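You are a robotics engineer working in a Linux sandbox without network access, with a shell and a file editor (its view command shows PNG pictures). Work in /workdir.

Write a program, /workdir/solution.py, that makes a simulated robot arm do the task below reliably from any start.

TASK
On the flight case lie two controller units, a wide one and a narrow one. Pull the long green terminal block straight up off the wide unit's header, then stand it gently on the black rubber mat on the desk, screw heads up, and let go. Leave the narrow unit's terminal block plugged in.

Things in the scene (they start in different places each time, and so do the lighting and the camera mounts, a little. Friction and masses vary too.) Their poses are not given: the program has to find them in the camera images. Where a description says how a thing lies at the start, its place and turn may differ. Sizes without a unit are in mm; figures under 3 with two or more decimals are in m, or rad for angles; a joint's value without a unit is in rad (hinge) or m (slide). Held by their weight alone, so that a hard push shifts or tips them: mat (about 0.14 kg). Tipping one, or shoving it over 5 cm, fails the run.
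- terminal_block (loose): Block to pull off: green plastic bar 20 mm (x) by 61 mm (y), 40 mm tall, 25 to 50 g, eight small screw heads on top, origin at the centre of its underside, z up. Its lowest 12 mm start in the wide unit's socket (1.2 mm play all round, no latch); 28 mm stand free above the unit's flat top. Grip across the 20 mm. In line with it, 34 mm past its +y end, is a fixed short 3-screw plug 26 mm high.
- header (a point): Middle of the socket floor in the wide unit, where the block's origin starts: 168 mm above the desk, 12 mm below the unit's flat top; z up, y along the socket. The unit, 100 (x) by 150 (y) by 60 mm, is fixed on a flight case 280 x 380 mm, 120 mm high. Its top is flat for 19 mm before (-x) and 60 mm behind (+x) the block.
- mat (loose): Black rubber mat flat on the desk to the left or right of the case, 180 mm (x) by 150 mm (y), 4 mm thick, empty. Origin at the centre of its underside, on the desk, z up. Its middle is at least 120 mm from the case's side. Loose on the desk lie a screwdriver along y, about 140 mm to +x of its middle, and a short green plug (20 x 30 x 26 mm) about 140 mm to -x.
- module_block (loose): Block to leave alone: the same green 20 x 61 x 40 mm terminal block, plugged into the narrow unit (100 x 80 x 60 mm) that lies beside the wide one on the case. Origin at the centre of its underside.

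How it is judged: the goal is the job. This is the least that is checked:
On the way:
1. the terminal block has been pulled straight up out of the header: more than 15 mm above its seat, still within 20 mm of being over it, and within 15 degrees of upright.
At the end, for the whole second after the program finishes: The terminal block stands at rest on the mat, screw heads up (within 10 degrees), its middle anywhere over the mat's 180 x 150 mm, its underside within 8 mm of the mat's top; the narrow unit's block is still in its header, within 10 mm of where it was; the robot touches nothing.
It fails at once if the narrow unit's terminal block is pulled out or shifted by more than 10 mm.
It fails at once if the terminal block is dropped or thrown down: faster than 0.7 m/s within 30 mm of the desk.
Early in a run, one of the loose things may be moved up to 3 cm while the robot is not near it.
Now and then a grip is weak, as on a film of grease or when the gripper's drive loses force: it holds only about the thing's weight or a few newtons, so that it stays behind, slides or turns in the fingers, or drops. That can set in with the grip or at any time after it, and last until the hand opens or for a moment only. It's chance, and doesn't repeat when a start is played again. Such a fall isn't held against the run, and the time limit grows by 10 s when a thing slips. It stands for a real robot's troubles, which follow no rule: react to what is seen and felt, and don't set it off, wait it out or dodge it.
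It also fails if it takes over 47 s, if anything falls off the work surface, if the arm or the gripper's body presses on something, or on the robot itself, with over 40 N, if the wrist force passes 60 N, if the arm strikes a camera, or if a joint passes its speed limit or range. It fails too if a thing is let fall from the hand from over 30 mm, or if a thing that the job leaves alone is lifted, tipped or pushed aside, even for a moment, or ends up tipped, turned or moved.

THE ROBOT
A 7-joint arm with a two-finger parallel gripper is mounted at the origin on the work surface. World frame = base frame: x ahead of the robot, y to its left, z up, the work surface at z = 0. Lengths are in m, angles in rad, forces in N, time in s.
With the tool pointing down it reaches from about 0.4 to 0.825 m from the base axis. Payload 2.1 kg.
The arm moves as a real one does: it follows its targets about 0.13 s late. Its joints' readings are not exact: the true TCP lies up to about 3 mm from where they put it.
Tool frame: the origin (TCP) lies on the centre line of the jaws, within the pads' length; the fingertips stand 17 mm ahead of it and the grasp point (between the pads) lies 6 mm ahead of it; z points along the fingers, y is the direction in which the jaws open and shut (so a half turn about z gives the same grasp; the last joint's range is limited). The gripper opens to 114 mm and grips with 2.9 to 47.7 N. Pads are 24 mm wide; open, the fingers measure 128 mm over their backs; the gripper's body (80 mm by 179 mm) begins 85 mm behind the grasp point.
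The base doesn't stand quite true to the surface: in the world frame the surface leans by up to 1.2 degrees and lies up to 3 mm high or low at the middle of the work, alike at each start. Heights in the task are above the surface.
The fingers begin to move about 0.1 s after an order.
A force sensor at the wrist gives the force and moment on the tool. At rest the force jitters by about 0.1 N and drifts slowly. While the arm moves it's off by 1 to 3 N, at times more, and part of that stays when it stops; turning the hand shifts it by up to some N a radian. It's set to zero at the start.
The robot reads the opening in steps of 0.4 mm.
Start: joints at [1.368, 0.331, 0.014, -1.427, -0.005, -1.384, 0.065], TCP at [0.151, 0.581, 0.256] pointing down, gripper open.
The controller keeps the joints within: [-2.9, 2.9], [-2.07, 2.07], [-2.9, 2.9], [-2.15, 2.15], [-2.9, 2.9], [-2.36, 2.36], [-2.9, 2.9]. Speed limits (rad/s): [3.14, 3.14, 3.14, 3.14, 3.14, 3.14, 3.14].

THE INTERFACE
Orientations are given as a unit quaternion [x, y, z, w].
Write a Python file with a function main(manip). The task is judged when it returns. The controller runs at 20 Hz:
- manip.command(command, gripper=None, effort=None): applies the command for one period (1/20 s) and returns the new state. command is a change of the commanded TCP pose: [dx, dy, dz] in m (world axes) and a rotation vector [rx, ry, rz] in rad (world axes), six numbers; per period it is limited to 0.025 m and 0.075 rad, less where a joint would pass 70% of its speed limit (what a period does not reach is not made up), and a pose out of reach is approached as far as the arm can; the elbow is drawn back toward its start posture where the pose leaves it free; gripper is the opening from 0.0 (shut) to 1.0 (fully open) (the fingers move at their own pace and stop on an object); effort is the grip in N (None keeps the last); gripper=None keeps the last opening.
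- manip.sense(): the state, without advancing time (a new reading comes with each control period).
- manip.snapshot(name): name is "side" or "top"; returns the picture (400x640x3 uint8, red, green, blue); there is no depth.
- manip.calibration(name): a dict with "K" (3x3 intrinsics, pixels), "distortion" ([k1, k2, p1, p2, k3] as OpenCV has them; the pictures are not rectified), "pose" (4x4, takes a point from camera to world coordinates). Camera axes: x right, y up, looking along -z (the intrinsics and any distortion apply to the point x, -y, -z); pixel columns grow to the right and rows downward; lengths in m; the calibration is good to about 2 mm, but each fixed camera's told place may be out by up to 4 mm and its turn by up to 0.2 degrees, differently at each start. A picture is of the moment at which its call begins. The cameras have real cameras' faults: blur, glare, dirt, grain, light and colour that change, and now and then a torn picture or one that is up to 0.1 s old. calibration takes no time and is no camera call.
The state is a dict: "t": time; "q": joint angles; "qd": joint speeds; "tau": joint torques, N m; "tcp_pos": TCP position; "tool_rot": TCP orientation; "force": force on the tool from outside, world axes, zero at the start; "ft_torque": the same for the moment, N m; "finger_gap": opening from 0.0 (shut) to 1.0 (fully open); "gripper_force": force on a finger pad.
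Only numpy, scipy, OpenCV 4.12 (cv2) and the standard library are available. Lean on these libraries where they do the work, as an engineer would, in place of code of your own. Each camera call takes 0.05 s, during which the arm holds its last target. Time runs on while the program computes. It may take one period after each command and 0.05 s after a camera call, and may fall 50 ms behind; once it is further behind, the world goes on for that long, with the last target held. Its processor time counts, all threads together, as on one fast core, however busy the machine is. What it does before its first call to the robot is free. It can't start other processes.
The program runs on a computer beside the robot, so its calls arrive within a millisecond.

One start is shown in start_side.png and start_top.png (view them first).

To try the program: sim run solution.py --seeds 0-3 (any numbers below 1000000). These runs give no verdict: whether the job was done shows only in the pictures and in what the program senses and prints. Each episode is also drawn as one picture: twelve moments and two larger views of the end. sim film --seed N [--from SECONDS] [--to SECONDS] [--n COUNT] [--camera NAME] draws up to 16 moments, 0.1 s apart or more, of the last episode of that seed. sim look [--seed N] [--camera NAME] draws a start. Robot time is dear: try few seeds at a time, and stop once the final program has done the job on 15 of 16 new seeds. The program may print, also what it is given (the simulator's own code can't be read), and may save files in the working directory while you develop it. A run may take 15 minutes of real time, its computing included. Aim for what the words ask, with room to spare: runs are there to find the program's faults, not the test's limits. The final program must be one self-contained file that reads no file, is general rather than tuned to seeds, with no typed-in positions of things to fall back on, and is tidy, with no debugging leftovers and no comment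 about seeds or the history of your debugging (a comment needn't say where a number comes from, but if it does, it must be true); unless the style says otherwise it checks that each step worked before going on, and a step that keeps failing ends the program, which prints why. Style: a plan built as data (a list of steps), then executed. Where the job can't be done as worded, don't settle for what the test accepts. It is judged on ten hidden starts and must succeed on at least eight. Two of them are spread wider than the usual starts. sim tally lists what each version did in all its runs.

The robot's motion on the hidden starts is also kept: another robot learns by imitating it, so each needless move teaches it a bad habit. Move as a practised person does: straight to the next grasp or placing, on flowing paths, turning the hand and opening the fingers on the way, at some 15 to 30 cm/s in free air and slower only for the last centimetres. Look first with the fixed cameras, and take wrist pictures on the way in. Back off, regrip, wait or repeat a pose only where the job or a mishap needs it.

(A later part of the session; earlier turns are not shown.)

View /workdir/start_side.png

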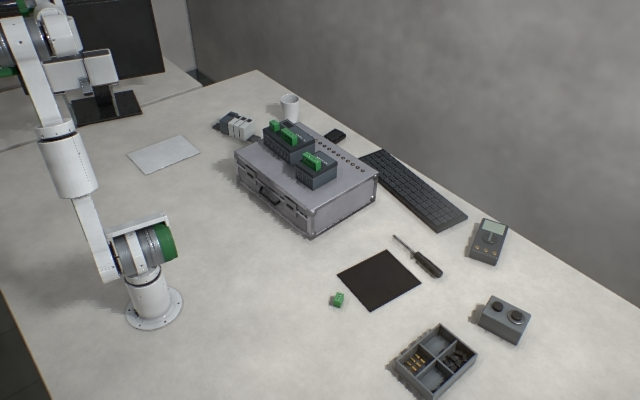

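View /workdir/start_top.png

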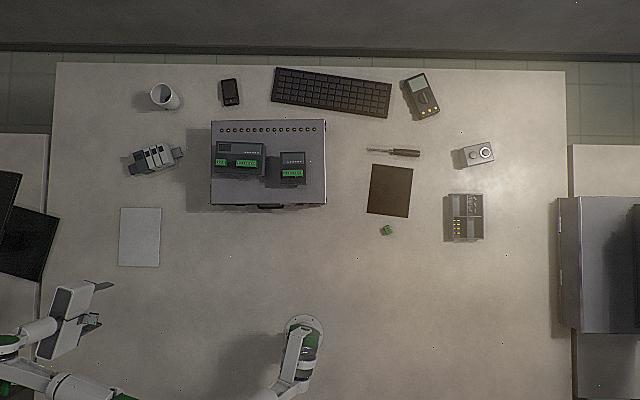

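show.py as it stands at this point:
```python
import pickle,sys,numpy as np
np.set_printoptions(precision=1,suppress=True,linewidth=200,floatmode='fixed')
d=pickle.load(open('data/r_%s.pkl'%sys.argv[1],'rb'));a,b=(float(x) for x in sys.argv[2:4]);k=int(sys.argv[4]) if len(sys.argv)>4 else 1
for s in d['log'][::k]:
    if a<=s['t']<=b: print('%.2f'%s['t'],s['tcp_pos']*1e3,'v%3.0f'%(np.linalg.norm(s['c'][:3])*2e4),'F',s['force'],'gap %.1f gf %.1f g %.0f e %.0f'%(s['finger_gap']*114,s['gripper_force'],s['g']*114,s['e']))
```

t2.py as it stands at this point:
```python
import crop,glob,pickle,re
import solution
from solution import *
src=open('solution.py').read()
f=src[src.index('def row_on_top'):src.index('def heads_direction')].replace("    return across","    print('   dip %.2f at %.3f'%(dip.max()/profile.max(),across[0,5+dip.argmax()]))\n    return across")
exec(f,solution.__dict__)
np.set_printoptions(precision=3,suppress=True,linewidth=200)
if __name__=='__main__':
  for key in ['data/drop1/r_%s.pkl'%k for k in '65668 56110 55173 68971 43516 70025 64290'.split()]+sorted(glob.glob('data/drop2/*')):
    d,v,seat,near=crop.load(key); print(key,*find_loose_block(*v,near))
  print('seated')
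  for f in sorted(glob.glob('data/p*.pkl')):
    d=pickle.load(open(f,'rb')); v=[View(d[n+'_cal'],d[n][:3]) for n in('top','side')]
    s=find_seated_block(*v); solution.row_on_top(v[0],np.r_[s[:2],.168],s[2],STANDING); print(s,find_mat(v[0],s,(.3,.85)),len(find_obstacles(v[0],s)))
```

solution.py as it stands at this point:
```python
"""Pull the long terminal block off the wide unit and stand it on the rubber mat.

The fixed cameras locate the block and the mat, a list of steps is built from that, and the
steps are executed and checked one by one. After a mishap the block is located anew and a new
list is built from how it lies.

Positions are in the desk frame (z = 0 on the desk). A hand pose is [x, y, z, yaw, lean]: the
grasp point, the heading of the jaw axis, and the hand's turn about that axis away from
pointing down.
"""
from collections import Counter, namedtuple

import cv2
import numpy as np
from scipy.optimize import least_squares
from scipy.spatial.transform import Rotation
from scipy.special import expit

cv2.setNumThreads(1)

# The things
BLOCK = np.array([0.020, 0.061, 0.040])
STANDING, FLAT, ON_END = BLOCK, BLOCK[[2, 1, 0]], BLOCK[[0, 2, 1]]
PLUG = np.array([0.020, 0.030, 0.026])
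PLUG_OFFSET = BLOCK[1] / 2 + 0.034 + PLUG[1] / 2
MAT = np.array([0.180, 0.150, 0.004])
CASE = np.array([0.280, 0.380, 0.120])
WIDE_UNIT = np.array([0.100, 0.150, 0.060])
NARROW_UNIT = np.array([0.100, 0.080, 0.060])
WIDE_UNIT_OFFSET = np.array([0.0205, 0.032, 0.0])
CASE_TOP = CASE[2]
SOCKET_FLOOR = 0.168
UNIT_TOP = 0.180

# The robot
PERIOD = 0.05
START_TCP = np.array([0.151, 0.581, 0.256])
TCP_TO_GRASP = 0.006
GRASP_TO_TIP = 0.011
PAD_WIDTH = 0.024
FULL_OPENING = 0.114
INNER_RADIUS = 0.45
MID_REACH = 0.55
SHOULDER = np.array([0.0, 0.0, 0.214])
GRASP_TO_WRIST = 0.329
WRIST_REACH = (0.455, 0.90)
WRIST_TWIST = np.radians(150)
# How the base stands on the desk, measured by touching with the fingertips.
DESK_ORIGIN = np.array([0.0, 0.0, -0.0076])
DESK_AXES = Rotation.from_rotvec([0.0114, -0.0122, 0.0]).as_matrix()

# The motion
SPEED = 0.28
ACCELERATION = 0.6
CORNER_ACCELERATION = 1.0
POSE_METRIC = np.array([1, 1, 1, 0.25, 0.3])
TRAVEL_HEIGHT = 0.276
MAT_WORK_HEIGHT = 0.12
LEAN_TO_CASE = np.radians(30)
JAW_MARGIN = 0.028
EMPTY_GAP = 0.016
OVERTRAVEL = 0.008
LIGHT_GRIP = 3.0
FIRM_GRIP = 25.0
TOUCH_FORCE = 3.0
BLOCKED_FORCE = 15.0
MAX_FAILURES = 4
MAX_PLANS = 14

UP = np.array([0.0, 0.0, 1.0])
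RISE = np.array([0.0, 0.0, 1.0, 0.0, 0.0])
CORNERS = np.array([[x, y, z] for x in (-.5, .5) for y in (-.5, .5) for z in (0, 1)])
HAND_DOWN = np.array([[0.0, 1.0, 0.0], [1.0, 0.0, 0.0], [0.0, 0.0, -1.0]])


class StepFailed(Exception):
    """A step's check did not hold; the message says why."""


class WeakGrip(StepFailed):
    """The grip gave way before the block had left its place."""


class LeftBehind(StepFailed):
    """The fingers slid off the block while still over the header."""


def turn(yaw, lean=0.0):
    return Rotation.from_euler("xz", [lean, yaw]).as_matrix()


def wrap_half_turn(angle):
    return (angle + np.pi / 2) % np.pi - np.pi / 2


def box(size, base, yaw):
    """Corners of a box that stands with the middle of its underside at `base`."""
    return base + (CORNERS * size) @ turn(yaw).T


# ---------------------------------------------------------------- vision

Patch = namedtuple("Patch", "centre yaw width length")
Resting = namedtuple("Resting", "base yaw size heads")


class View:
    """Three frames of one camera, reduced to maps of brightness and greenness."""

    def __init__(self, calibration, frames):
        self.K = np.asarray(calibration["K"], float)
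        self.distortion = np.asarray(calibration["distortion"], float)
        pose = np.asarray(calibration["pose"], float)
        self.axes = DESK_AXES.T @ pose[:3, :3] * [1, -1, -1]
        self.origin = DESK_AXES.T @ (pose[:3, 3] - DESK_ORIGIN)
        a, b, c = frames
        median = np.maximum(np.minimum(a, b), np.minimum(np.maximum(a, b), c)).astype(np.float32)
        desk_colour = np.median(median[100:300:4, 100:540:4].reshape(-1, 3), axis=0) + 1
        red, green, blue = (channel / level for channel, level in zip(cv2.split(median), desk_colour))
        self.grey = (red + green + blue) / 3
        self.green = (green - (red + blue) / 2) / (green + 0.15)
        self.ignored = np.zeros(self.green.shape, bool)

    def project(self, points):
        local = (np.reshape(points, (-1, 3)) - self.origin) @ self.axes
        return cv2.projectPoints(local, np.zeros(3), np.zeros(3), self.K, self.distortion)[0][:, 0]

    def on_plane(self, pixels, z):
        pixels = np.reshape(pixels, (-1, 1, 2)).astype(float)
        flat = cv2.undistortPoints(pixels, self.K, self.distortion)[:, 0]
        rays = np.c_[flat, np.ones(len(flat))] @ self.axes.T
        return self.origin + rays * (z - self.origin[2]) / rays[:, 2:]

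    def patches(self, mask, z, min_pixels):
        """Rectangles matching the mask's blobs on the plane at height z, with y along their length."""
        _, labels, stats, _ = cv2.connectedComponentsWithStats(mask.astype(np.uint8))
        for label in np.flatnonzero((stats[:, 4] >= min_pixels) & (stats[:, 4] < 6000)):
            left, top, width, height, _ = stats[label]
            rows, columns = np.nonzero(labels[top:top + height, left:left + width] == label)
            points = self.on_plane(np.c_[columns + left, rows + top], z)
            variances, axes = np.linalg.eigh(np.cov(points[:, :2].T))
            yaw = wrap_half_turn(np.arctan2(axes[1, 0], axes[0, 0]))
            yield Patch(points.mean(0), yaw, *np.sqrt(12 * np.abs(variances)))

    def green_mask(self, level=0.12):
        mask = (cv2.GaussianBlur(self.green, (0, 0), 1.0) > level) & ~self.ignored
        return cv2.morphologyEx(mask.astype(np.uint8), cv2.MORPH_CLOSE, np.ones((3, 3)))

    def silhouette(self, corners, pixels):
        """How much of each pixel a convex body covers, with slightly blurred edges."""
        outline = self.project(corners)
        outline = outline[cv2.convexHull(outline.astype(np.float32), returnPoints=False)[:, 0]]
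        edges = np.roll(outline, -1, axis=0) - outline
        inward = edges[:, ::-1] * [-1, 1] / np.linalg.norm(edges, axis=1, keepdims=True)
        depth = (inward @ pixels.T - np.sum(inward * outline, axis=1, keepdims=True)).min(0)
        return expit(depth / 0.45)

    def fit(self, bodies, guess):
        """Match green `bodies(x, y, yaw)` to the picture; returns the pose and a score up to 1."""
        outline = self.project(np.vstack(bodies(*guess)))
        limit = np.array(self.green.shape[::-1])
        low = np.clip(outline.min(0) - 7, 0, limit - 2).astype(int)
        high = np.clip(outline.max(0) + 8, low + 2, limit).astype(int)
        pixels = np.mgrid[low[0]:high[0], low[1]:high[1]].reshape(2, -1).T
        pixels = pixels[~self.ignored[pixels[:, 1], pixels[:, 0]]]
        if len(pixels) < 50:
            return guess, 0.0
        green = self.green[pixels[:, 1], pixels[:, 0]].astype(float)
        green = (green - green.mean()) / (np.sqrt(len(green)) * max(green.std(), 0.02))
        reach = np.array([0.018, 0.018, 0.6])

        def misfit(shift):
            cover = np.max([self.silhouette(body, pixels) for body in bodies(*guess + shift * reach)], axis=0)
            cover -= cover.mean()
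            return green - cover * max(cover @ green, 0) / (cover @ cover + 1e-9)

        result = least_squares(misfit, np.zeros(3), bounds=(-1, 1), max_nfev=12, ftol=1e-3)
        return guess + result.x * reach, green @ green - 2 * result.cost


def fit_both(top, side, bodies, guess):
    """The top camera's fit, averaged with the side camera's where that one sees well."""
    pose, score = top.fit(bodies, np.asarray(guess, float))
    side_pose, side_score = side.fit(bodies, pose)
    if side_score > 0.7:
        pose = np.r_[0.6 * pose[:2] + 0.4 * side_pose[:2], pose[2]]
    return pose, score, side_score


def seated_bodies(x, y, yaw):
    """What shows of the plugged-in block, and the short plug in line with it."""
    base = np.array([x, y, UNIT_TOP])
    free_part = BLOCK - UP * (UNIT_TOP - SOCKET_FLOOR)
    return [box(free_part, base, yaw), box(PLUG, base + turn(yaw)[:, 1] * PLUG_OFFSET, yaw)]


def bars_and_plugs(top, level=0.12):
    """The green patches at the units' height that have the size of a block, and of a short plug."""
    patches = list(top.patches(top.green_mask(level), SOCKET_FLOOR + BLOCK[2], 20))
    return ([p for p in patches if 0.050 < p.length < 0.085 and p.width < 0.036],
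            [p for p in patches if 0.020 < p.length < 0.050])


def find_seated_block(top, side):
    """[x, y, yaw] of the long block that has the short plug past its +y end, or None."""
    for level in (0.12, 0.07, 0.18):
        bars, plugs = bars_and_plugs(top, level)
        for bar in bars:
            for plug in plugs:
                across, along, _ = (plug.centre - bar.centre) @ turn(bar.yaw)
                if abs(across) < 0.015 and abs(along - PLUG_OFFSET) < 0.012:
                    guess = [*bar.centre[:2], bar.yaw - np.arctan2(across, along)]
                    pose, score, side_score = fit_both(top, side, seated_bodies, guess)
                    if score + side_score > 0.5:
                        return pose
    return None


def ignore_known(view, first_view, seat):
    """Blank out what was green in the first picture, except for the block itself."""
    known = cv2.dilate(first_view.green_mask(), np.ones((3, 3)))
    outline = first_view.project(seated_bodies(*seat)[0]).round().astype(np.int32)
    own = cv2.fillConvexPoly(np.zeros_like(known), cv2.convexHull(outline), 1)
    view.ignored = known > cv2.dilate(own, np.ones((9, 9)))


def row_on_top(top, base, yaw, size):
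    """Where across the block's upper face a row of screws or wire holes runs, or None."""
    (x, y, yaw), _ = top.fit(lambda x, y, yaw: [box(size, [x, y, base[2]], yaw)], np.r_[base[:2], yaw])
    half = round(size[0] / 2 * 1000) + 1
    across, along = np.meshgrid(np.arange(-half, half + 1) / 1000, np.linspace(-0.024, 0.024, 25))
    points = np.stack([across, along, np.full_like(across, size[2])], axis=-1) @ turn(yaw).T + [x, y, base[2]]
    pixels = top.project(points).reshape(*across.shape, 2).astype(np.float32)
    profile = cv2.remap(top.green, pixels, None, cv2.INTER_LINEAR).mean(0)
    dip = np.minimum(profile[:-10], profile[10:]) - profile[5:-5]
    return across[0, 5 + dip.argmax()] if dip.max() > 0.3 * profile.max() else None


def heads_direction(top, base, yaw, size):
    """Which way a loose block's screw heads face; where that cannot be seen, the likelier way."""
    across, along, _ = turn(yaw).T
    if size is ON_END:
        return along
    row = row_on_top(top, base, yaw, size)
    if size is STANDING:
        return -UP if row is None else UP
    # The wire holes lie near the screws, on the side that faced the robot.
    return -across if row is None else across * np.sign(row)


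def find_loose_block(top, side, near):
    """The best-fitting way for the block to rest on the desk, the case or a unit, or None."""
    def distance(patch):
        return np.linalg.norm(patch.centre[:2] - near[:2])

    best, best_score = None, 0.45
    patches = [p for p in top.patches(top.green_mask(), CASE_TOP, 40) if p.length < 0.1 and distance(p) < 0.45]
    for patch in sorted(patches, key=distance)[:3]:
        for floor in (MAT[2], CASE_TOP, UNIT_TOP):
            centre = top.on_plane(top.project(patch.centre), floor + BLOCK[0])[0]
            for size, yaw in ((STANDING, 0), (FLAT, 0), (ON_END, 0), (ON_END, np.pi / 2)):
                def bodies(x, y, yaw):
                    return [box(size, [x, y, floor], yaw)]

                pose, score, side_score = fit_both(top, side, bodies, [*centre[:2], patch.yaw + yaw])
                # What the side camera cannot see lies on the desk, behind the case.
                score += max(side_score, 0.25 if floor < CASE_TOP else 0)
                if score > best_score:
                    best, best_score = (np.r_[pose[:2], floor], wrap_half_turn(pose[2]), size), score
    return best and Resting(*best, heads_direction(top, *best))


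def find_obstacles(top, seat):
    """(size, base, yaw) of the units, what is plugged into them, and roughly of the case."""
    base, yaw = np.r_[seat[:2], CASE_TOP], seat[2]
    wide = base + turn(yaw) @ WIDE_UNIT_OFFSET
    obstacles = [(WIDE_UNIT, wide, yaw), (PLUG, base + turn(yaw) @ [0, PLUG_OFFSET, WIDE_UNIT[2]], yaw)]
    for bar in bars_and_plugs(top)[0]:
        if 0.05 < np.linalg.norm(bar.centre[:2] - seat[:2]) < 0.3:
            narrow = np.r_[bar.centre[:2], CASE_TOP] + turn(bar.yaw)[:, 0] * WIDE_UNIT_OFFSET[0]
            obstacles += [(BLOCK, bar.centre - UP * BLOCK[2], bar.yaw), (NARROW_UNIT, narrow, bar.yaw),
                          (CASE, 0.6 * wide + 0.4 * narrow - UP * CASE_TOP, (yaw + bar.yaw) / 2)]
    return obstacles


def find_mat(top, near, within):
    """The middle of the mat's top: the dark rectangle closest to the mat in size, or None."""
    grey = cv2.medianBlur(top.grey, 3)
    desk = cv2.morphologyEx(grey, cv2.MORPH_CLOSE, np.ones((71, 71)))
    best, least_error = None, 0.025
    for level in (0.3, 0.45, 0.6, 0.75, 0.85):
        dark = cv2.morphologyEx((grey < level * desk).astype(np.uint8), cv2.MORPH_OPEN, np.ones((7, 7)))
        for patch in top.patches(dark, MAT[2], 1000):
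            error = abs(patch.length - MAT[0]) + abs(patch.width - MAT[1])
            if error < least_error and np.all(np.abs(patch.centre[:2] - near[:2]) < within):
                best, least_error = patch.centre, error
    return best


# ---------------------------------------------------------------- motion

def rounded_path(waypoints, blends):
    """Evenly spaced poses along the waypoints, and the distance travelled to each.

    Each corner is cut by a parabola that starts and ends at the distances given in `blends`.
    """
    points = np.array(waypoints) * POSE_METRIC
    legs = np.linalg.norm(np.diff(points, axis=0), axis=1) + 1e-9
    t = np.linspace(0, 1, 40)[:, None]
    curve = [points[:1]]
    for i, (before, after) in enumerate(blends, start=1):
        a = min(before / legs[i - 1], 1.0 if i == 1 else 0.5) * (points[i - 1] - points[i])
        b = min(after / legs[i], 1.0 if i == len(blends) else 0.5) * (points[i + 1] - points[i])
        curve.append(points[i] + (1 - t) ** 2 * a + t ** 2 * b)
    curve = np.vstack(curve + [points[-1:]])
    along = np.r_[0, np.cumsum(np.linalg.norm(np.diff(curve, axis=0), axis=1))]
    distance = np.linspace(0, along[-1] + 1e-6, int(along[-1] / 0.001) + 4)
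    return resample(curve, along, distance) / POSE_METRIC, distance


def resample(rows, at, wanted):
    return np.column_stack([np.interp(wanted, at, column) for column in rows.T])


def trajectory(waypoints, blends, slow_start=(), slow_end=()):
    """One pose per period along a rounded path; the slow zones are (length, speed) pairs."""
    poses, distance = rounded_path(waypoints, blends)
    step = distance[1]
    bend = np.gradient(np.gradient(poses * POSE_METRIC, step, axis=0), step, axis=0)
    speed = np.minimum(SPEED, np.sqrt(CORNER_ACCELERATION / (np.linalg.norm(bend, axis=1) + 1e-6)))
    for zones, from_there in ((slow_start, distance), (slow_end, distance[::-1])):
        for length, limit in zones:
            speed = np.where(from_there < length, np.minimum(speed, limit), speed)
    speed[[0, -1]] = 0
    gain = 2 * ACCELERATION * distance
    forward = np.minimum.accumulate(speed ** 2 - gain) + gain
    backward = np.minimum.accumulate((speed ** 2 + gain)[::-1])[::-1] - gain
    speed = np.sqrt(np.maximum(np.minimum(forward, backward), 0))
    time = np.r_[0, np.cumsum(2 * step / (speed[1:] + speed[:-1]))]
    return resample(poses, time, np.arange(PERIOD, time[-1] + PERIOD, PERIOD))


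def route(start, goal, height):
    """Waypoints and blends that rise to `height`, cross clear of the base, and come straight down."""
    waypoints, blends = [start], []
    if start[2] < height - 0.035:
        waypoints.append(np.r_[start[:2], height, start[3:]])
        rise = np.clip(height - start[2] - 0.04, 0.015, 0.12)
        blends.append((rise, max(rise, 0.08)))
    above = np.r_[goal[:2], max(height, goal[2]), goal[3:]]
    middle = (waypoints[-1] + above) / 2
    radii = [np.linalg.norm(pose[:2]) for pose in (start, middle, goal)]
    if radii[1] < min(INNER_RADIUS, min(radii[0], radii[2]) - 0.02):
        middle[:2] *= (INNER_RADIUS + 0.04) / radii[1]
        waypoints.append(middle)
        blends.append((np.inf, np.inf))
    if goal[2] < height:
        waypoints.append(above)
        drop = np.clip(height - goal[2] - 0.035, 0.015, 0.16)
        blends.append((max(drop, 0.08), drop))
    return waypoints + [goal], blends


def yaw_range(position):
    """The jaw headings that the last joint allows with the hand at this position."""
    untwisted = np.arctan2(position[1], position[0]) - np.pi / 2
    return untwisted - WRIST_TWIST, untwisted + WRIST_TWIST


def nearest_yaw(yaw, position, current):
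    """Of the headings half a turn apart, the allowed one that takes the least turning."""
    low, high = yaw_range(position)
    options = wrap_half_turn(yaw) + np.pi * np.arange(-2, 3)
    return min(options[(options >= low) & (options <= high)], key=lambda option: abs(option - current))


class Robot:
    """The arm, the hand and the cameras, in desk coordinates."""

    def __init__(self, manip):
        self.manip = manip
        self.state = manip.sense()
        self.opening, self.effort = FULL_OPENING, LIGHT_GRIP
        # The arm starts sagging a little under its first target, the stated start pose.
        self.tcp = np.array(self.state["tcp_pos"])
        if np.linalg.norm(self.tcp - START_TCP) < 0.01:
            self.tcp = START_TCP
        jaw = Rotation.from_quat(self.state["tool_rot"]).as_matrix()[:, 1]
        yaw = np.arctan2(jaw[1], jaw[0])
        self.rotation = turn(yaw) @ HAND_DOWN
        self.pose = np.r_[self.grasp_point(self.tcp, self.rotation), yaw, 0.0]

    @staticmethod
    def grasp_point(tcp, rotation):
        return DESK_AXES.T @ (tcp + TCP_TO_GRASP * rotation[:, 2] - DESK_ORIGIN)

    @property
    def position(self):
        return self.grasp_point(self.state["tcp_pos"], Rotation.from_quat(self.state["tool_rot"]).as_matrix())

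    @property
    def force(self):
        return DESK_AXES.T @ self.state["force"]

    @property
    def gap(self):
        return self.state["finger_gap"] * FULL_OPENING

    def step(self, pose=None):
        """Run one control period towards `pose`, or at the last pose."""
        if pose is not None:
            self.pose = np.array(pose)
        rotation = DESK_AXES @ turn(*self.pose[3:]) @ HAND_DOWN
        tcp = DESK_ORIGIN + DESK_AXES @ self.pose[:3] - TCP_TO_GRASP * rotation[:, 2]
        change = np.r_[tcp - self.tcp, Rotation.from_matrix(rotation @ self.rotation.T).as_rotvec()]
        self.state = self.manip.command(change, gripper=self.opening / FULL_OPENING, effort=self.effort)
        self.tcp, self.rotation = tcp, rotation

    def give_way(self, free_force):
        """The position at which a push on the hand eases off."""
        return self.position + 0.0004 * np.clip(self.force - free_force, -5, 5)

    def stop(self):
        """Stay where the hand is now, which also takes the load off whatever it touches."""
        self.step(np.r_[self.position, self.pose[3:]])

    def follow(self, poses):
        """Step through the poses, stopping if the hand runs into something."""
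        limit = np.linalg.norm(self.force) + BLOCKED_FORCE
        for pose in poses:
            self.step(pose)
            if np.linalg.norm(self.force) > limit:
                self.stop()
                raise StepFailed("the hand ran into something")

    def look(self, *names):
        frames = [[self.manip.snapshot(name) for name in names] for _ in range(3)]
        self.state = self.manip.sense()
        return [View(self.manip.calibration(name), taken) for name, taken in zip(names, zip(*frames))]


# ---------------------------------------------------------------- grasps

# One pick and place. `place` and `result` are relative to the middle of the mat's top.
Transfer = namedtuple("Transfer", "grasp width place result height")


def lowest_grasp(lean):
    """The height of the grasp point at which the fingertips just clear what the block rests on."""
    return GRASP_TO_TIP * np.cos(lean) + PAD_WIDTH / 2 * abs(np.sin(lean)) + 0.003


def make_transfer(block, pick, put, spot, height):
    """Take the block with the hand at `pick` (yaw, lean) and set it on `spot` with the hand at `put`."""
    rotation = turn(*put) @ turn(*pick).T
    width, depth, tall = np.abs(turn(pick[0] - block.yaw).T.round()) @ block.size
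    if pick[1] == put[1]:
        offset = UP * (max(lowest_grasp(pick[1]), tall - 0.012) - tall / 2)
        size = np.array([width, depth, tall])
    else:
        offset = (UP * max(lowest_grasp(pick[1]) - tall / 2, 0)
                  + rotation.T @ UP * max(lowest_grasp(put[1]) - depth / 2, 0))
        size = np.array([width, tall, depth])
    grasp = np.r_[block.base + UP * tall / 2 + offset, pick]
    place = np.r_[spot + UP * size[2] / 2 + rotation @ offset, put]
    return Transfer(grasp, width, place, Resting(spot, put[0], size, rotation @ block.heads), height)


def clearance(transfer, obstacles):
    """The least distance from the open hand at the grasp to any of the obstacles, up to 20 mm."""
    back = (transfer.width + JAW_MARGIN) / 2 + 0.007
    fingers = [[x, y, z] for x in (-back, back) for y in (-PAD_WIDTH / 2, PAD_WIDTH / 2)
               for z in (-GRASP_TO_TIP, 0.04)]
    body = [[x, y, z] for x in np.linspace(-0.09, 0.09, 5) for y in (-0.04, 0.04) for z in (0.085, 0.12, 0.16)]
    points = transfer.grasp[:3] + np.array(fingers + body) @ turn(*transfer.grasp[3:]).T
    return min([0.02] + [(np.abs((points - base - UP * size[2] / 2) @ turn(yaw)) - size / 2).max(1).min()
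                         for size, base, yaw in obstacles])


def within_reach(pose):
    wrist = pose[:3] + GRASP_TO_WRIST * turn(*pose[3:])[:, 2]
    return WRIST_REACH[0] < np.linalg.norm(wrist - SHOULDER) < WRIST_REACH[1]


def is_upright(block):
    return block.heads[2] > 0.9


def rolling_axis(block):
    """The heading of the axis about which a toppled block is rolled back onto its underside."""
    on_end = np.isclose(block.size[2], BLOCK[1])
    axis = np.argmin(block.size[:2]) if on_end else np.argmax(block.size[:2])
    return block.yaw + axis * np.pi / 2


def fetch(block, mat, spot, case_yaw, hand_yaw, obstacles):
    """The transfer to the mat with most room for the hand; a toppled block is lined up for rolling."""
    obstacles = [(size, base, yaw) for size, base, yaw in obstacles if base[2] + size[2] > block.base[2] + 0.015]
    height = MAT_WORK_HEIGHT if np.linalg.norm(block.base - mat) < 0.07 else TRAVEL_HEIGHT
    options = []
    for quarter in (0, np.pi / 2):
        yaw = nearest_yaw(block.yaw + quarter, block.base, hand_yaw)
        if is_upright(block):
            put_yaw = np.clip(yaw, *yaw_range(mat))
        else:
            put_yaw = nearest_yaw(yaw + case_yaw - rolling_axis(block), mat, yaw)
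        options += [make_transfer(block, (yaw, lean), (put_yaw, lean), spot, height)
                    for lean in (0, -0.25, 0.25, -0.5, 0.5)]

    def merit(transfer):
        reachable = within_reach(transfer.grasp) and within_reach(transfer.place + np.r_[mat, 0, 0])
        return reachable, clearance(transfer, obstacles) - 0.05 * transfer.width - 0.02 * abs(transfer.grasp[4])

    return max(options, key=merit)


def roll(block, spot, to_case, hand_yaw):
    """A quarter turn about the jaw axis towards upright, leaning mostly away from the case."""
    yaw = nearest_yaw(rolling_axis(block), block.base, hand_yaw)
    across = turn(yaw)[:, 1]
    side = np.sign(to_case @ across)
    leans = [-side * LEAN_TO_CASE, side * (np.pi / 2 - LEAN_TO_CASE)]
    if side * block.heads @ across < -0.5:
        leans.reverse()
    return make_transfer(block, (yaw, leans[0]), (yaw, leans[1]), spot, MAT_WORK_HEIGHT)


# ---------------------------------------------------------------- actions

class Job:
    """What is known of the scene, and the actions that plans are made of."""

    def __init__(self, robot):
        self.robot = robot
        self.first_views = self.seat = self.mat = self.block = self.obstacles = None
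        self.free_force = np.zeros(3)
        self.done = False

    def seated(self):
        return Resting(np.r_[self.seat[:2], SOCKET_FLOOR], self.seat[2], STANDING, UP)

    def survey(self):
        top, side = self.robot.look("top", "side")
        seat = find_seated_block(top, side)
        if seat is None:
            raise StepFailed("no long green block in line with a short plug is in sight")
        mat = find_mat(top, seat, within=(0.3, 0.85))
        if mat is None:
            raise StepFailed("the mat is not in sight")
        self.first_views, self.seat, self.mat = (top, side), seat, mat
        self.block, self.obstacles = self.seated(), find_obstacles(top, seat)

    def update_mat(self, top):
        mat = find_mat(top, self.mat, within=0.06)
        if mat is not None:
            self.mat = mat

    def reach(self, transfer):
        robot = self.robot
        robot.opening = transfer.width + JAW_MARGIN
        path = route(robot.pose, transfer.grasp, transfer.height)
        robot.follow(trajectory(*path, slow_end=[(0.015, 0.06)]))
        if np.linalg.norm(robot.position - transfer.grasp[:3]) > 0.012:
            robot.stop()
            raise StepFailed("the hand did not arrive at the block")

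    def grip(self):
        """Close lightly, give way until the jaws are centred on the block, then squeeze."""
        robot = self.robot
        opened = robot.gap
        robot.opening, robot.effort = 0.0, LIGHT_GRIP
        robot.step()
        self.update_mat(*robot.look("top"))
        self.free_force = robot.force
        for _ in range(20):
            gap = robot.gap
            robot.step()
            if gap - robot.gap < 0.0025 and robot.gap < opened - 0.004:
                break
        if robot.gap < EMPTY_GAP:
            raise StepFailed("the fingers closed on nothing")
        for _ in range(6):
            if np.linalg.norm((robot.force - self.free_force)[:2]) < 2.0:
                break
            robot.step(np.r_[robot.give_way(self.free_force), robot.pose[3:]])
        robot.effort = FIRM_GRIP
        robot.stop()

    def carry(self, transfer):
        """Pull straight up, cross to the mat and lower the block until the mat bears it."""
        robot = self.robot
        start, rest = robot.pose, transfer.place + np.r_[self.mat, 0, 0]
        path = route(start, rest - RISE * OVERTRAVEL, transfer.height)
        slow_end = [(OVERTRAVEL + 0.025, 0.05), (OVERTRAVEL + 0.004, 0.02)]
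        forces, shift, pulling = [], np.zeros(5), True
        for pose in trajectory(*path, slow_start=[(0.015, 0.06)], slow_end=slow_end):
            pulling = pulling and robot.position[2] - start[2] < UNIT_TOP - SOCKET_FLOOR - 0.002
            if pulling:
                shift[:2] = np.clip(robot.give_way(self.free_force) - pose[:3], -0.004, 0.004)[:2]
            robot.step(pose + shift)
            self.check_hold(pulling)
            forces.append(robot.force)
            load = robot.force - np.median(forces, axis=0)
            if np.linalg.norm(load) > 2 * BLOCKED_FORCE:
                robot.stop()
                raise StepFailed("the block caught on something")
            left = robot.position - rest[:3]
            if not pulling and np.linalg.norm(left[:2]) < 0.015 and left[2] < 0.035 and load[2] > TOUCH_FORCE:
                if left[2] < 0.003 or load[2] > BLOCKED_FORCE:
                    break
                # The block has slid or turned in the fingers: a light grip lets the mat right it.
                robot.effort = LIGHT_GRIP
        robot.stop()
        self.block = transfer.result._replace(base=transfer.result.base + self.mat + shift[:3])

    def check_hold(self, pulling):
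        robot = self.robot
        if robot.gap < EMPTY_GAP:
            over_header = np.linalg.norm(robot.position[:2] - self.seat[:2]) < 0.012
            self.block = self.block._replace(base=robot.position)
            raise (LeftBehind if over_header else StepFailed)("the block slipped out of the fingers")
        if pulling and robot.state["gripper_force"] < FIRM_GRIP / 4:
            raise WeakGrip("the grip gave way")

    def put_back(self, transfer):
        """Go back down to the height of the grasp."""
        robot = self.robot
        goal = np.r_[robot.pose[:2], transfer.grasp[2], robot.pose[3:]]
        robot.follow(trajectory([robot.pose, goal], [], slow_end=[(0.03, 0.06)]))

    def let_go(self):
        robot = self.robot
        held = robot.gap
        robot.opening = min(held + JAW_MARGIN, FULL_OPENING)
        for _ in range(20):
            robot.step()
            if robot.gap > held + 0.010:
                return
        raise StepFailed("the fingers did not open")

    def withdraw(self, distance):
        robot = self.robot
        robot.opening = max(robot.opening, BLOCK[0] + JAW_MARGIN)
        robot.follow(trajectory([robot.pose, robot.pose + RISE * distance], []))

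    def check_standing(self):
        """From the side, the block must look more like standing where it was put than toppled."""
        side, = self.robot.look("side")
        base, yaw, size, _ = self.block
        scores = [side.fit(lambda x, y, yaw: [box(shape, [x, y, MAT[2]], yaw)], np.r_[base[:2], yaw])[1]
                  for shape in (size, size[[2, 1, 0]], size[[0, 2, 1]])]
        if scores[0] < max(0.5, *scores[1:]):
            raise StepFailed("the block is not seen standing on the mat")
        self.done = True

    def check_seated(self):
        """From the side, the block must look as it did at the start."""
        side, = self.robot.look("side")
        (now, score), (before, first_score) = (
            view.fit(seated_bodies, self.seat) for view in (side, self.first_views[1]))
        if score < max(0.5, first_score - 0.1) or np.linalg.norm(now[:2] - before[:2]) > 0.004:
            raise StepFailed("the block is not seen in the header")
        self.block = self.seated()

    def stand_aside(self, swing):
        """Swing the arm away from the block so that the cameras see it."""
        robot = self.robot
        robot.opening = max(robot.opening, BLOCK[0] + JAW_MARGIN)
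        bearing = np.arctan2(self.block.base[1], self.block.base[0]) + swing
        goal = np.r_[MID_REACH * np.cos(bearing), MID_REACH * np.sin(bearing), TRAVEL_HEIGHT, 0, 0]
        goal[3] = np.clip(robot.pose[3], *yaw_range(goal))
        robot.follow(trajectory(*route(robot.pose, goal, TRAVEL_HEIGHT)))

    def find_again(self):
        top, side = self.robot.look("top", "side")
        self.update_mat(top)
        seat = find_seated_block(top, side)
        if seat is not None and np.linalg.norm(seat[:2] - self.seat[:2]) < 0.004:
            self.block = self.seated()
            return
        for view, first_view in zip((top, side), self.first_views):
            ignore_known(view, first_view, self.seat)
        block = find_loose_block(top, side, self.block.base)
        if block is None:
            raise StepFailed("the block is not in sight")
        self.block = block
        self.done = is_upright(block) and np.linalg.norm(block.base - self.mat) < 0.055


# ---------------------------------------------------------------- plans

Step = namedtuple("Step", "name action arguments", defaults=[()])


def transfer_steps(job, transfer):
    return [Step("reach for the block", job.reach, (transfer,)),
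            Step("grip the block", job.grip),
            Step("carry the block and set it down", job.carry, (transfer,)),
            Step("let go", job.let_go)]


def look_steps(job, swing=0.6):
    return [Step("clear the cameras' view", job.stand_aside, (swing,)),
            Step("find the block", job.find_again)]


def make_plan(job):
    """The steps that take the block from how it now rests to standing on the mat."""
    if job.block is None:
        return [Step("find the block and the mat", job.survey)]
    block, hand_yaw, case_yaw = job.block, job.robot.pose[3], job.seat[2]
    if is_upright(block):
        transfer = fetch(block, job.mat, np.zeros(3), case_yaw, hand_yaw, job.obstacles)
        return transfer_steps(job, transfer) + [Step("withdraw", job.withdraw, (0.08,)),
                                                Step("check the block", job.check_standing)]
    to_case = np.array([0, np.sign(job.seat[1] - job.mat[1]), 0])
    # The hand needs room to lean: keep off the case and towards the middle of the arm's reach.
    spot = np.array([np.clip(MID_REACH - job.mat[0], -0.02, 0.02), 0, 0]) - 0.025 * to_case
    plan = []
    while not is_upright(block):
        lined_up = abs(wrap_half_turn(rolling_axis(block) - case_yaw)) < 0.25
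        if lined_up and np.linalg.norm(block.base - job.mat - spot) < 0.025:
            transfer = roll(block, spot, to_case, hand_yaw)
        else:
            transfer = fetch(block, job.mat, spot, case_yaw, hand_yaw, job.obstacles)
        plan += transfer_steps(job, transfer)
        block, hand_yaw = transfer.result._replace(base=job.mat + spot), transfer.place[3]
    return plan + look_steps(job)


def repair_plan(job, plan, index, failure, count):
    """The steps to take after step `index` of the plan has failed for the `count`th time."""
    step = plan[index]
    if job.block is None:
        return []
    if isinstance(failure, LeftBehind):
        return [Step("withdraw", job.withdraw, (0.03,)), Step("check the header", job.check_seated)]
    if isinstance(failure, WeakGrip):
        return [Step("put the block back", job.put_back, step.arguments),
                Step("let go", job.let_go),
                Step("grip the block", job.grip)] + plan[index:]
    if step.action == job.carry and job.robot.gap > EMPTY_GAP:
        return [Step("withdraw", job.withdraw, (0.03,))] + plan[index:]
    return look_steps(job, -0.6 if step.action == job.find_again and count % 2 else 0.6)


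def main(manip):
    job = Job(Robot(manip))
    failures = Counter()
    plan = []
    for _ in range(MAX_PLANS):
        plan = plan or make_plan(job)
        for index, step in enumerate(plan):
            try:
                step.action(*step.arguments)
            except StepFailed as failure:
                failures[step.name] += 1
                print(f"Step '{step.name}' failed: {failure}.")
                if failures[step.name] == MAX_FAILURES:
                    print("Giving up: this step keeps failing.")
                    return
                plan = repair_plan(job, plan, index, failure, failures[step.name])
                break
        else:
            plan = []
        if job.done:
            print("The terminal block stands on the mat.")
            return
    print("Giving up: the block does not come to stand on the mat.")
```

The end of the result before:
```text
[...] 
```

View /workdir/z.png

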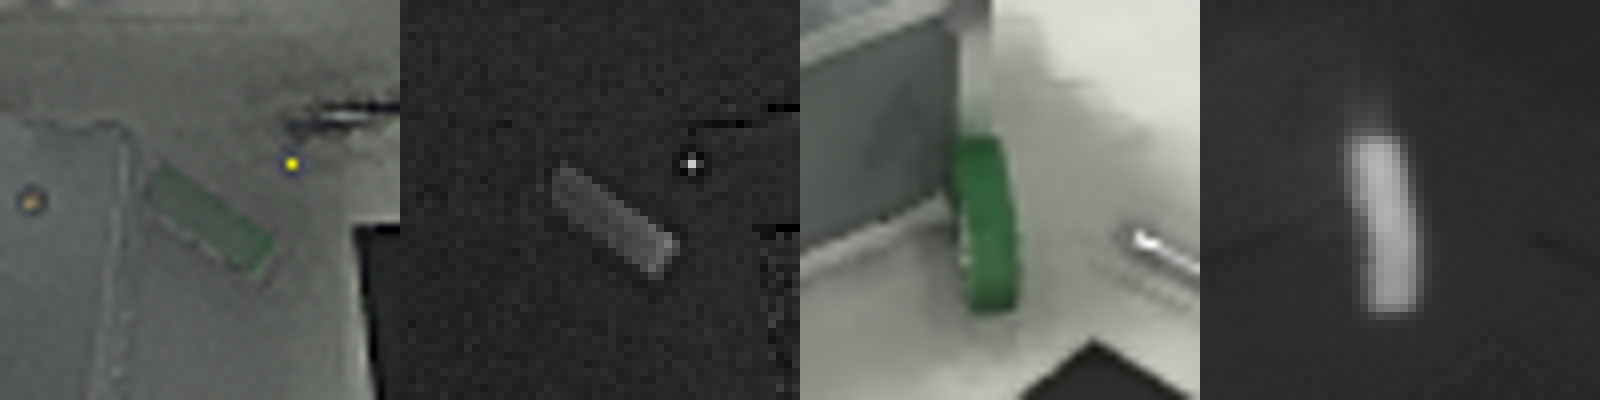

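```bash
cd /workdir; python3 show.py 70025 8.8 10; python3 - <<'E'
h=open('solution.py').read()
def rep(a,b):
    global h
    assert a in h,a
    h=h.replace(a,b,1)
rep('''    def green_mask(self, level=0.12):
        mask = (cv2.GaussianBlur(self.green, (0, 0), 1.0) > level) & ~self.ignored
        return''','''    def green_mask(self, level):
        """Pixels greener than their surroundings by `level`, less the fringes of greener ones."""
        green = cv2.GaussianBlur(self.green, (0, 0), 1.0)
        coarse = cv2.medianBlur(cv2.resize(green, None, fx=1 / 8, fy=1 / 8, interpolation=cv2.INTER_NEAREST), 5)
        green -= np.clip(cv2.resize(coarse, green.shape[::-1]), -0.05, 0.05)
        mask = (green > np.maximum(level, 0.35 * cv2.dilate(green, np.ones((7, 7))))) & ~self.ignored
        return''')
rep("Patch = namedtuple","GREEN_LEVELS = (0.12, 0.06, 0.03)  # the lower ones see through glare and smudges\n\nPatch = namedtuple")
rep("def bars_and_plugs(top, level=0.12):","def bars_and_plugs(top, level):")
rep("for level in (0.12, 0.07, 0.18):","for level in GREEN_LEVELS:")
rep("first_view.green_mask()","first_view.green_mask(GREEN_LEVELS[1])")
a=h.index("def find_loose_block"); b=h.index("def find_obstacles")
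h=h[:a]+'''def ways_to_rest(top, side, patch):
    """(score, base, yaw, size) of each way in which a resting block could make this patch."""
    for floor in (MAT[2], CASE_TOP, UNIT_TOP):
        centre = top.on_plane(top.project(patch.centre), floor + BLOCK[0])[0]
        for size, quarter in ((STANDING, 0), (FLAT, 0), (ON_END, 0), (ON_END, np.pi / 2)):
            guess = [*centre[:2], patch.yaw + quarter]
            pose, score, side_score = fit_both(top, side, resting_body(size, floor), guess)
            # What the side camera cannot see lies on the desk, behind the case.
            score += max(side_score, 0.25 if floor < CASE_TOP else 0)
            yield score, np.r_[pose[:2], floor], wrap_half_turn(pose[2]), size


def find_loose_block(top, side, near):
    """How the block rests on the desk, the case or a unit, not far from `near`, or None."""
    def distance(patch):
        return np.linalg.norm(patch.centre[:2] - near[:2])

    ways = []
    for level in GREEN_LEVELS:
        patches = [p for p in top.patches(top.green_mask(level), CASE_TOP, 40) if p.length < 0.1 and distance(p) < 0.45]
        for patch in sorted(patches, key=distance)[:2]:
            ways += ways_to_rest(top, side, patch)
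        if any(way[0] > 1.1 for way in ways):
            break
    score, *way = max(ways, key=lambda way: way[0], default=[0])
    return Resting(*way, heads_direction(top, *way)) if score > 0.6 else None


'''+h[b:]
rep('''def seated_bodies''','''def resting_body(size, floor):
    return lambda x, y, yaw: [box(size, [x, y, floor], yaw)]


def seated_bodies''')
rep("top.fit(lambda x, y, yaw: [box(size, [x, y, base[2]], yaw)], ","top.fit(resting_body(size, base[2]), ")
rep("side.fit(lambda x, y, yaw: [box(shape, [x, y, MAT[2]], yaw)], ","side.fit(resting_body(shape, MAT[2]), ")
rep('''    for bar in bars_and_plugs(top)[0]:
        if 0.05 < np.linalg.norm(bar.centre[:2] - seat[:2]) < 0.3:
            narrow = np.r_[bar.centre[:2], CASE_TOP] + turn(bar.yaw)[:, 0] * WIDE_UNIT_OFFSET[0]
            obstacles += [(BLOCK, bar.centre - UP * BLOCK[2], bar.yaw), (NARROW_UNIT, narrow, bar.yaw),
                          (CASE, 0.6 * wide + 0.4 * narrow - UP * CASE_TOP, (yaw + bar.yaw) / 2)]
''','''    bars = (bar for level in GREEN_LEVELS for bar in bars_and_plugs(top, level)[0])
    bar = next((bar for bar in bars if 0.05 < np.linalg.norm(bar.centre[:2] - seat[:2]) < 0.3), None)
    if bar is not None:
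        narrow = np.r_[bar.centre[:2], CASE_TOP] + turn(bar.yaw)[:, 0] * WIDE_UNIT_OFFSET[0]
        obstacles += [(BLOCK, bar.centre - UP * BLOCK[2], bar.yaw), (NARROW_UNIT, narrow, bar.yaw),
                      (CASE, 0.6 * wide + 0.4 * narrow - UP * CASE_TOP, (yaw + bar.yaw) / 2)]
''')
a=h.index("def find_mat"); b=h.index("# ---------------------------------------------------------------- motion")
h=h[:a]+'''def find_mat(views, near, within):
    """The middle of the mat's top, from the first view with a dark rectangle of its size, or None."""
    for view in views:
        grey = cv2.medianBlur(view.grey, 3)
        desk = cv2.morphologyEx(grey, cv2.MORPH_CLOSE, np.ones((71, 71)))
        best, least_error = None, 0.025
        for level in (0.3, 0.45, 0.6, 0.75, 0.85):
            dark = cv2.morphologyEx((grey < level * desk).astype(np.uint8), cv2.MORPH_OPEN, np.ones((7, 7)))
            for patch in view.patches(dark, MAT[2], 800):
                error = abs(patch.length - MAT[0]) + abs(patch.width - MAT[1])
                if error < least_error and np.all(np.abs(patch.centre[:2] - near[:2]) < within):
                    best, least_error = patch.centre, error
        if best is not None:
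            return best
    return None


'''+h[b:]
rep("find_mat(top, seat, within=(0.3, 0.85))","find_mat((top, side), seat, within=(0.25, 0.8))")
rep("find_mat(top, self.mat, within=0.06)","find_mat([top], self.mat, within=0.06)")
rep("WRIST_TWIST = np.radians(150)\n","WRIST_TWIST = np.radians(150)\nLEANING_WRIST_TWIST = np.radians(110)\n")
rep('''def yaw_range(position):''','''def yaw_range(position, twist=WRIST_TWIST):''')
rep("untwisted - WRIST_TWIST, untwisted + WRIST_TWIST","untwisted - twist, untwisted + twist")
rep("def nearest_yaw(yaw, position, current):","def nearest_yaw(yaw, position, current, twist=WRIST_TWIST):")
rep("    low, high = yaw_range(position)","    low, high = yaw_range(position, twist)")
rep("rolling_axis(block), mat, yaw)","rolling_axis(block), mat + spot, yaw, LEANING_WRIST_TWIST)")
rep("nearest_yaw(rolling_axis(block), block.base, hand_yaw)","nearest_yaw(rolling_axis(block), block.base, hand_yaw, LEANING_WRIST_TWIST)")
rep('''        offset = (UP * max(lowest_grasp(pick[1]) - tall / 2, 0)
                  + rotation.T @ UP * max(lowest_grasp(put[1]) - depth / 2, 0))
''','''        # Grip off centre, so that the fingertips clear the mat both before and after the roll.
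        offset = UP * max(lowest_grasp(pick[1]) - tall / 2, 0) + rotation.T @ UP * 0.008
''')
open('solution.py','w').write(h)
E
sed -i 's/find_mat(v\[0\],s,(.3,.85))/find_mat(v,s,(.25,.8)),find_mat(v[1:],s,(.25,.8))/; s#sorted(glob.glob(.data/drop2/\*.))#sorted(glob.glob("data/drop[23]/*"))#' t2.py; python3 t2.py | grep -v dip
cat > t3.py <<'E'
import glob,pickle
from solution import *
rng=np.random.default_rng(0)
for what in('block','plug','mat'):
 for alpha,sig in((.7,25),(.85,20),(.85,35)):
  res=[]
  for f in sorted(glob.glob('data/p*.pkl')):
    d=pickle.load(open(f,'rb')); v=[View(d[n+'_cal'],d[n][:3]) for n in('top','side')]
    s=find_seated_block(*v); m=find_mat(v,s,(.25,.8))
    P={'block':np.r_[s[:2],.2],'plug':np.r_[s[:2]+[0,.08],.2],'mat':m+np.r_[rng.normal(0,.05,2),0]}[what]
    u=v[0].project(P)[0]; Y,X=np.mgrid[:400,:640]; a=(alpha*np.exp(-((X-u[0])**2+(Y-u[1])**2)/2/sig**2))[...,None]
    fr=[]
    for im in d['top'][:3]:
        sm=cv2.GaussianBlur(im.astype('f4'),(0,0),1.); col=np.median(im[100:300,100:540].reshape(-1,3),0)*.65
        fr.append(np.clip(im*(1-a)+a*col+np.sqrt(1-(1-a)**2)*rng.normal(0,np.std(d['top'][0].astype(float)-d['top'][1])/2,im.shape),0,255).astype('u1'))
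    v[0]=View(d['top_cal'],fr); s2=find_seated_block(*v); m2=find_mat(v,s,(.25,.8))
    res.append('B' if s2 is None else 'M' if m2 is None else '%.0f/%.0f/%.0f'%(1e3*np.linalg.norm(s2[:2]-s[:2]),57*abs(s2[2]-s[2]),1e3*np.linalg.norm(m2-m)))
  print(what,alpha,sig,*res)
E
python3 t3.py
```

```text
8.80 [524.2 328.5 204.2] v  0 F [-0.7  0.4 -0.0] gap 20.2 gf 2.1 g 0 e 3
8.85 [524.3 328.4 204.2] v  0 F [-0.3  0.3  0.9] gap 20.2 gf 3.0 g 0 e 3
8.90 [524.3 328.4 204.2] v  9 F [-0.4  0.1  1.7] gap 19.8 gf 25.0 g 0 e 25
8.95 [524.3 328.4 204.2] v 18 F [-0.5  0.5  3.3] gap 19.8 gf 25.0 g 0 e 25
9.00 [524.2 328.4 204.0] v 43 F [0.0 0.5 2.0] gap 20.2 gf 14.1 g 0 e 25
9.05 [524.3 328.5 203.7] v 60 F [ 0.1  0.1 -0.1] gap 20.2 gf 2.6 g 0 e 25
9.10 [523.6 328.0 203.9] v 15 F [ 0.1  0.3 -0.4] gap 20.2 gf 1.6 g 0 e 25
9.15 [523.5 327.4 204.3] v 45 F [0.5 0.6 0.3] gap 20.2 gf 1.5 g 0 e 25
9.20 [523.6 327.1 204.6] v 41 F [ 0.6 -0.2  0.1] gap 20.2 gf 1.5 g 0 e 25
9.25 [523.6 327.3 204.5] v 13 F [ 0.1 -0.6 -0.1] gap 20.2 gf 1.5 g 0 e 25
9.30 [523.8 327.8 204.4] v  0 F [ 0.2 -0.2  0.3] gap 20.2 gf 1.5 g 48 e 25
9.35 [523.9 328.3 204.2] v  0 F [ 0.2  0.0 -0.3] gap 20.2 gf 1.5 g 48 e 25
9.40 [524.0 328.7 203.9] v  0 F [ 0.4 -0.2 -0.4] gap 22.8 gf 0.0 g 48 e 25
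9.45 [524.0 328.7 203.9] v  0 F [-0.0 -0.1 -0.2] gap 28.5 gf 0.0 g 48 e 25
9.50 [524.0 328.7 204.0] v  0 F [ 0.0 -0.4 -0.1] gap 34.6 gf 0.0 g 48 e 25
9.55 [524.0 328.6 204.1] v  0 F [-0.2 -0.1 -0.0] gap 41.5 gf 0.0 g 0 e 3
9.75 [524.0 328.4 204.2] v  0 F [-0.1 -0.3 -0.1] gap 33.5 gf 0.0 g 0 e 3
9.80 [524.0 328.3 204.2] v  0 F [ 0.2 -0.2  0.1] gap 27.0 gf 0.0 g 0 e 3
9.85 [523.9 328.3 204.2] v  0 F [0.3 0.1 0.1] gap 20.2 gf 0.4 g 0 e 3
9.90 [523.9 328.3 204.2] v  0 F [-0.1  0.1  0.2] gap 20.2 gf 3.0 g 0 e 3
9.95 [523.9 328.3 204.1] v 11 F [-0.1 -0.0  0.0] gap 19.8 gf 25.0 g 0 e 25
10.00 [523.9 328.3 204.2] v 17 F [-0.0  0.2  0.2] gap 19.8 gf 25.0 g 0 e 25
data/drop1/r_65668.pkl [ 0.585 -0.014  0.004] 0.4251824961380324 [0.02  0.061 0.04 ] [-0. -0. -1.]
data/drop1/r_56110.pkl [0.412 0.119 0.004] 0.40992737083835684 [0.04  0.061 0.02 ] [0.917 0.399 0.   ]
data/drop1/r_55173.pkl [ 0.461 -0.018  0.18 ] -0.06462513896890654 [0.02  0.061 0.04 ] [0. 0. 1.]
data/drop1/r_68971.pkl [0.683 0.125 0.004] 0.6388131603596414 [0.04  0.061 0.02 ] [0.803 0.596 0.   ]
data/drop1/r_43516.pkl [ 0.434 -0.353  0.18 ] -0.36906099848768115 [0.04  0.061 0.02 ] [ 0.933 -0.361 -0.   ]
data/drop1/r_70025.pkl [0.561 0.316 0.18 ] 0.18699980847004216 [0.04  0.061 0.02 ] [0.983 0.186 0.   ]
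data/drop1/r_64290.pkl [ 0.42  -0.263  0.12 ] -0.2928722741484795 [0.02  0.04  0.061] [0.289 0.957 0.   ]
data/drop2/r_38236.pkl [0.542 0.111 0.18 ] -0.1223515567740554 [0.02  0.061 0.04 ] [0. 0. 1.]
data/drop2/r_55173.pkl [ 0.446 -0.019  0.18 ] 0.09537731257517579 [0.04  0.061 0.02 ] [-0.995 -0.095 -0.   ]
data/drop2/r_56110.pkl [0.417 0.071 0.004] 0.7763513234799158 [0.04  0.061 0.02 ] [-0.713 -0.701 -0.   ]
data/drop2/r_65668.pkl [ 0.595 -0.015  0.004] 0.3384689802653402 [0.02  0.061 0.04 ] [-0. -0. -1.]
data/drop3/r_43516.pkl [ 0.423 -0.353  0.18 ] -0.01654180268096206 [0.04  0.061 0.02 ] [ 1.    -0.017 -0.   ]
data/drop3/r_56110.pkl [0.417 0.071 0.004] 0.7763513234799158 [0.04  0.061 0.02 ] [-0.713 -0.701 -0.   ]
data/drop3/r_64290.pkl [ 0.452 -0.274  0.12 ] -1.5617477852765376 [0.04  0.061 0.02 ] [-0.009  1.     0.   ]
data/drop3/r_65668.pkl [0.589 0.017 0.004] -0.634908495999062 [0.02  0.061 0.04 ] [-0. -0. -1.]
data/drop3/r_68971.pkl [0.589 0.142 0.12 ] -0.2624367538624275 [0.04  0.061 0.02 ] [-0.966  0.259  0.   ]
data/drop3/r_70025.pkl [0.524 0.329 0.18 ] -0.047865381851041056 [0.02  0.061 0.04 ] [0. 0. 1.]
seated
[ 0.458  0.144 -0.227] [ 0.511 -0.128  0.004] [ 0.433 -0.594  0.004] 5
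[ 0.539  0.245 -0.155] [ 0.508 -0.246  0.004] [ 0.502 -0.243  0.004] 5
[ 0.528  0.355 -0.06 ] [ 0.533 -0.1    0.004] [ 0.537 -0.1    0.004] 5
[ 0.385 -0.363 -0.115] [0.517 0.16  0.004] [0.507 0.156 0.004] 5
[ 0.489 -0.257 -0.074] [0.528 0.329 0.004] [0.516 0.329 0.004] 5
[ 0.533 -0.315  0.101] [0.565 0.212 0.004] [0.562 0.204 0.004] 5
[ 0.611  0.171 -0.163] [ 0.596 -0.353  0.004] [ 0.589 -0.359  0.004] 5
[ 0.551  0.002 -0.086] [ 0.519 -0.292  0.004] [ 0.521 -0.3    0.004] 5
[ 0.427 -0.315  0.031] [0.481 0.253 0.004] [0.48  0.254 0.004] 5
[ 0.533 -0.038 -0.203] [0.598 0.331 0.004] [0.596 0.331 0.004] 5
[ 0.596 -0.158 -0.197] [0.583 0.211 0.004] [0.582 0.216 0.004] 5
[ 0.513 -0.107  0.171] [0.591 0.307 0.004] [0.588 0.291 0.004] 5
[ 0.404 -0.233 -0.053] [0.457 0.293 0.004] [0.451 0.286 0.004] 5
[ 0.525  0.282 -0.15 ] [ 0.556 -0.179  0.004] [ 0.553 -0.177  0.004] 5
[ 0.468  0.175 -0.098] [ 0.439 -0.314  0.004] [ 0.436 -0.317  0.004] 5
[ 0.409 -0.347 -0.068] [0.521 0.214 0.004] [0.519 0.214 0.004] 5
[ 0.527  0.331 -0.013] [ 0.596 -0.129  0.004] [ 0.597 -0.128  0.004] 5
[ 0.408 -0.398 -0.128] [0.478 0.133 0.004] [0.473 0.135 0.004] 5
[0.572 0.116 0.145] [ 0.616 -0.226  0.004] [ 0.609 -0.235  0.004] 5
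[ 0.511 -0.241  0.054] [0.558 0.082 0.004] [0.544 0.081 0.004] 5
block 0.7 25 0/0/0 1/0/0 0/0/0 0/0/0 0/0/0 0/0/0 1/0/0 0/0/0 0/0/0 0/0/0 1/0/0 0/0/0 0/0/0 1/0/0 0/0/0 0/0/0 0/0/0 0/0/0 0/0/0 0/0/0
block 0.85 20 0/0/0 1/0/0 0/0/0 0/0/0 1/0/0 0/0/0 1/0/0 0/0/0 0/1/0 0/0/0 0/0/0 0/0/0 0/0/0 1/0/0 1/0/0 0/0/0 0/0/0 0/0/0 0/0/0 0/0/0
block 0.85 35 0/0/0 1/0/0 1/0/0 1/0/0 0/0/0 1/0/0 1/0/0 0/0/0 0/0/0 0/0/0 1/0/0 0/0/0 0/0/0 1/0/0 1/0/0 0/0/0 1/0/0 0/0/0 0/0/0 0/1/0
plug 0.7 25 0/0/0 0/0/0 0/0/0 0/0/0 1/0/0 1/0/0 0/0/0 0/0/0 0/0/0 0/0/0 0/0/0 0/0/0 0/0/0 0/0/0 0/0/0 0/0/0 0/0/0 0/0/0 0/0/0 1/0/0
plug 0.85 20 0/0/0 0/0/0 1/0/0 1/0/0 1/0/0 0/0/0 0/0/0 0/0/0 0/0/0 0/0/0 0/0/0 0/0/0 0/0/0 1/0/0 0/0/0 0/0/0 0/0/0 1/0/0 0/0/0 1/0/0
plug 0.85 35 0/0/0 0/0/0 1/0/0 1/1/0 1/0/0 0/0/0 0/0/0 0/0/0 1/0/0 0/0/0 1/0/0 0/0/0 0/0/0 0/0/0 0/0/0 1/0/0 0/1/0 1/0/0 0/0/0 1/0/0
mat 0.7 25 0/0/0 0/0/0 0/0/0 0/0/0 0/0/0 0/0/0 0/0/1 0/0/0 0/0/0 0/0/0 0/0/0 0/0/0 0/0/0 0/0/0 0/0/0 0/0/0 0/0/0 0/0/0 0/0/0 0/0/0
mat 0.85 20 0/0/0 0/0/0 0/0/0 0/0/0 0/0/0 0/0/0 0/0/0 0/0/0 0/0/0 0/0/1 0/0/0 0/0/0 0/0/0 0/0/1 0/0/1 0/0/0 0/0/0 0/0/0 0/0/0 0/0/0
mat 0.85 35 0/0/0 0/0/0 0/0/0 0/0/0 0/0/0 0/0/1 0/0/0 0/0/0 0/0/0 0/0/0 0/0/1 0/0/0 0/0/0 0/0/0 0/0/1 0/0/1 0/0/0 0/0/0 0/0/0 0/0/0
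```

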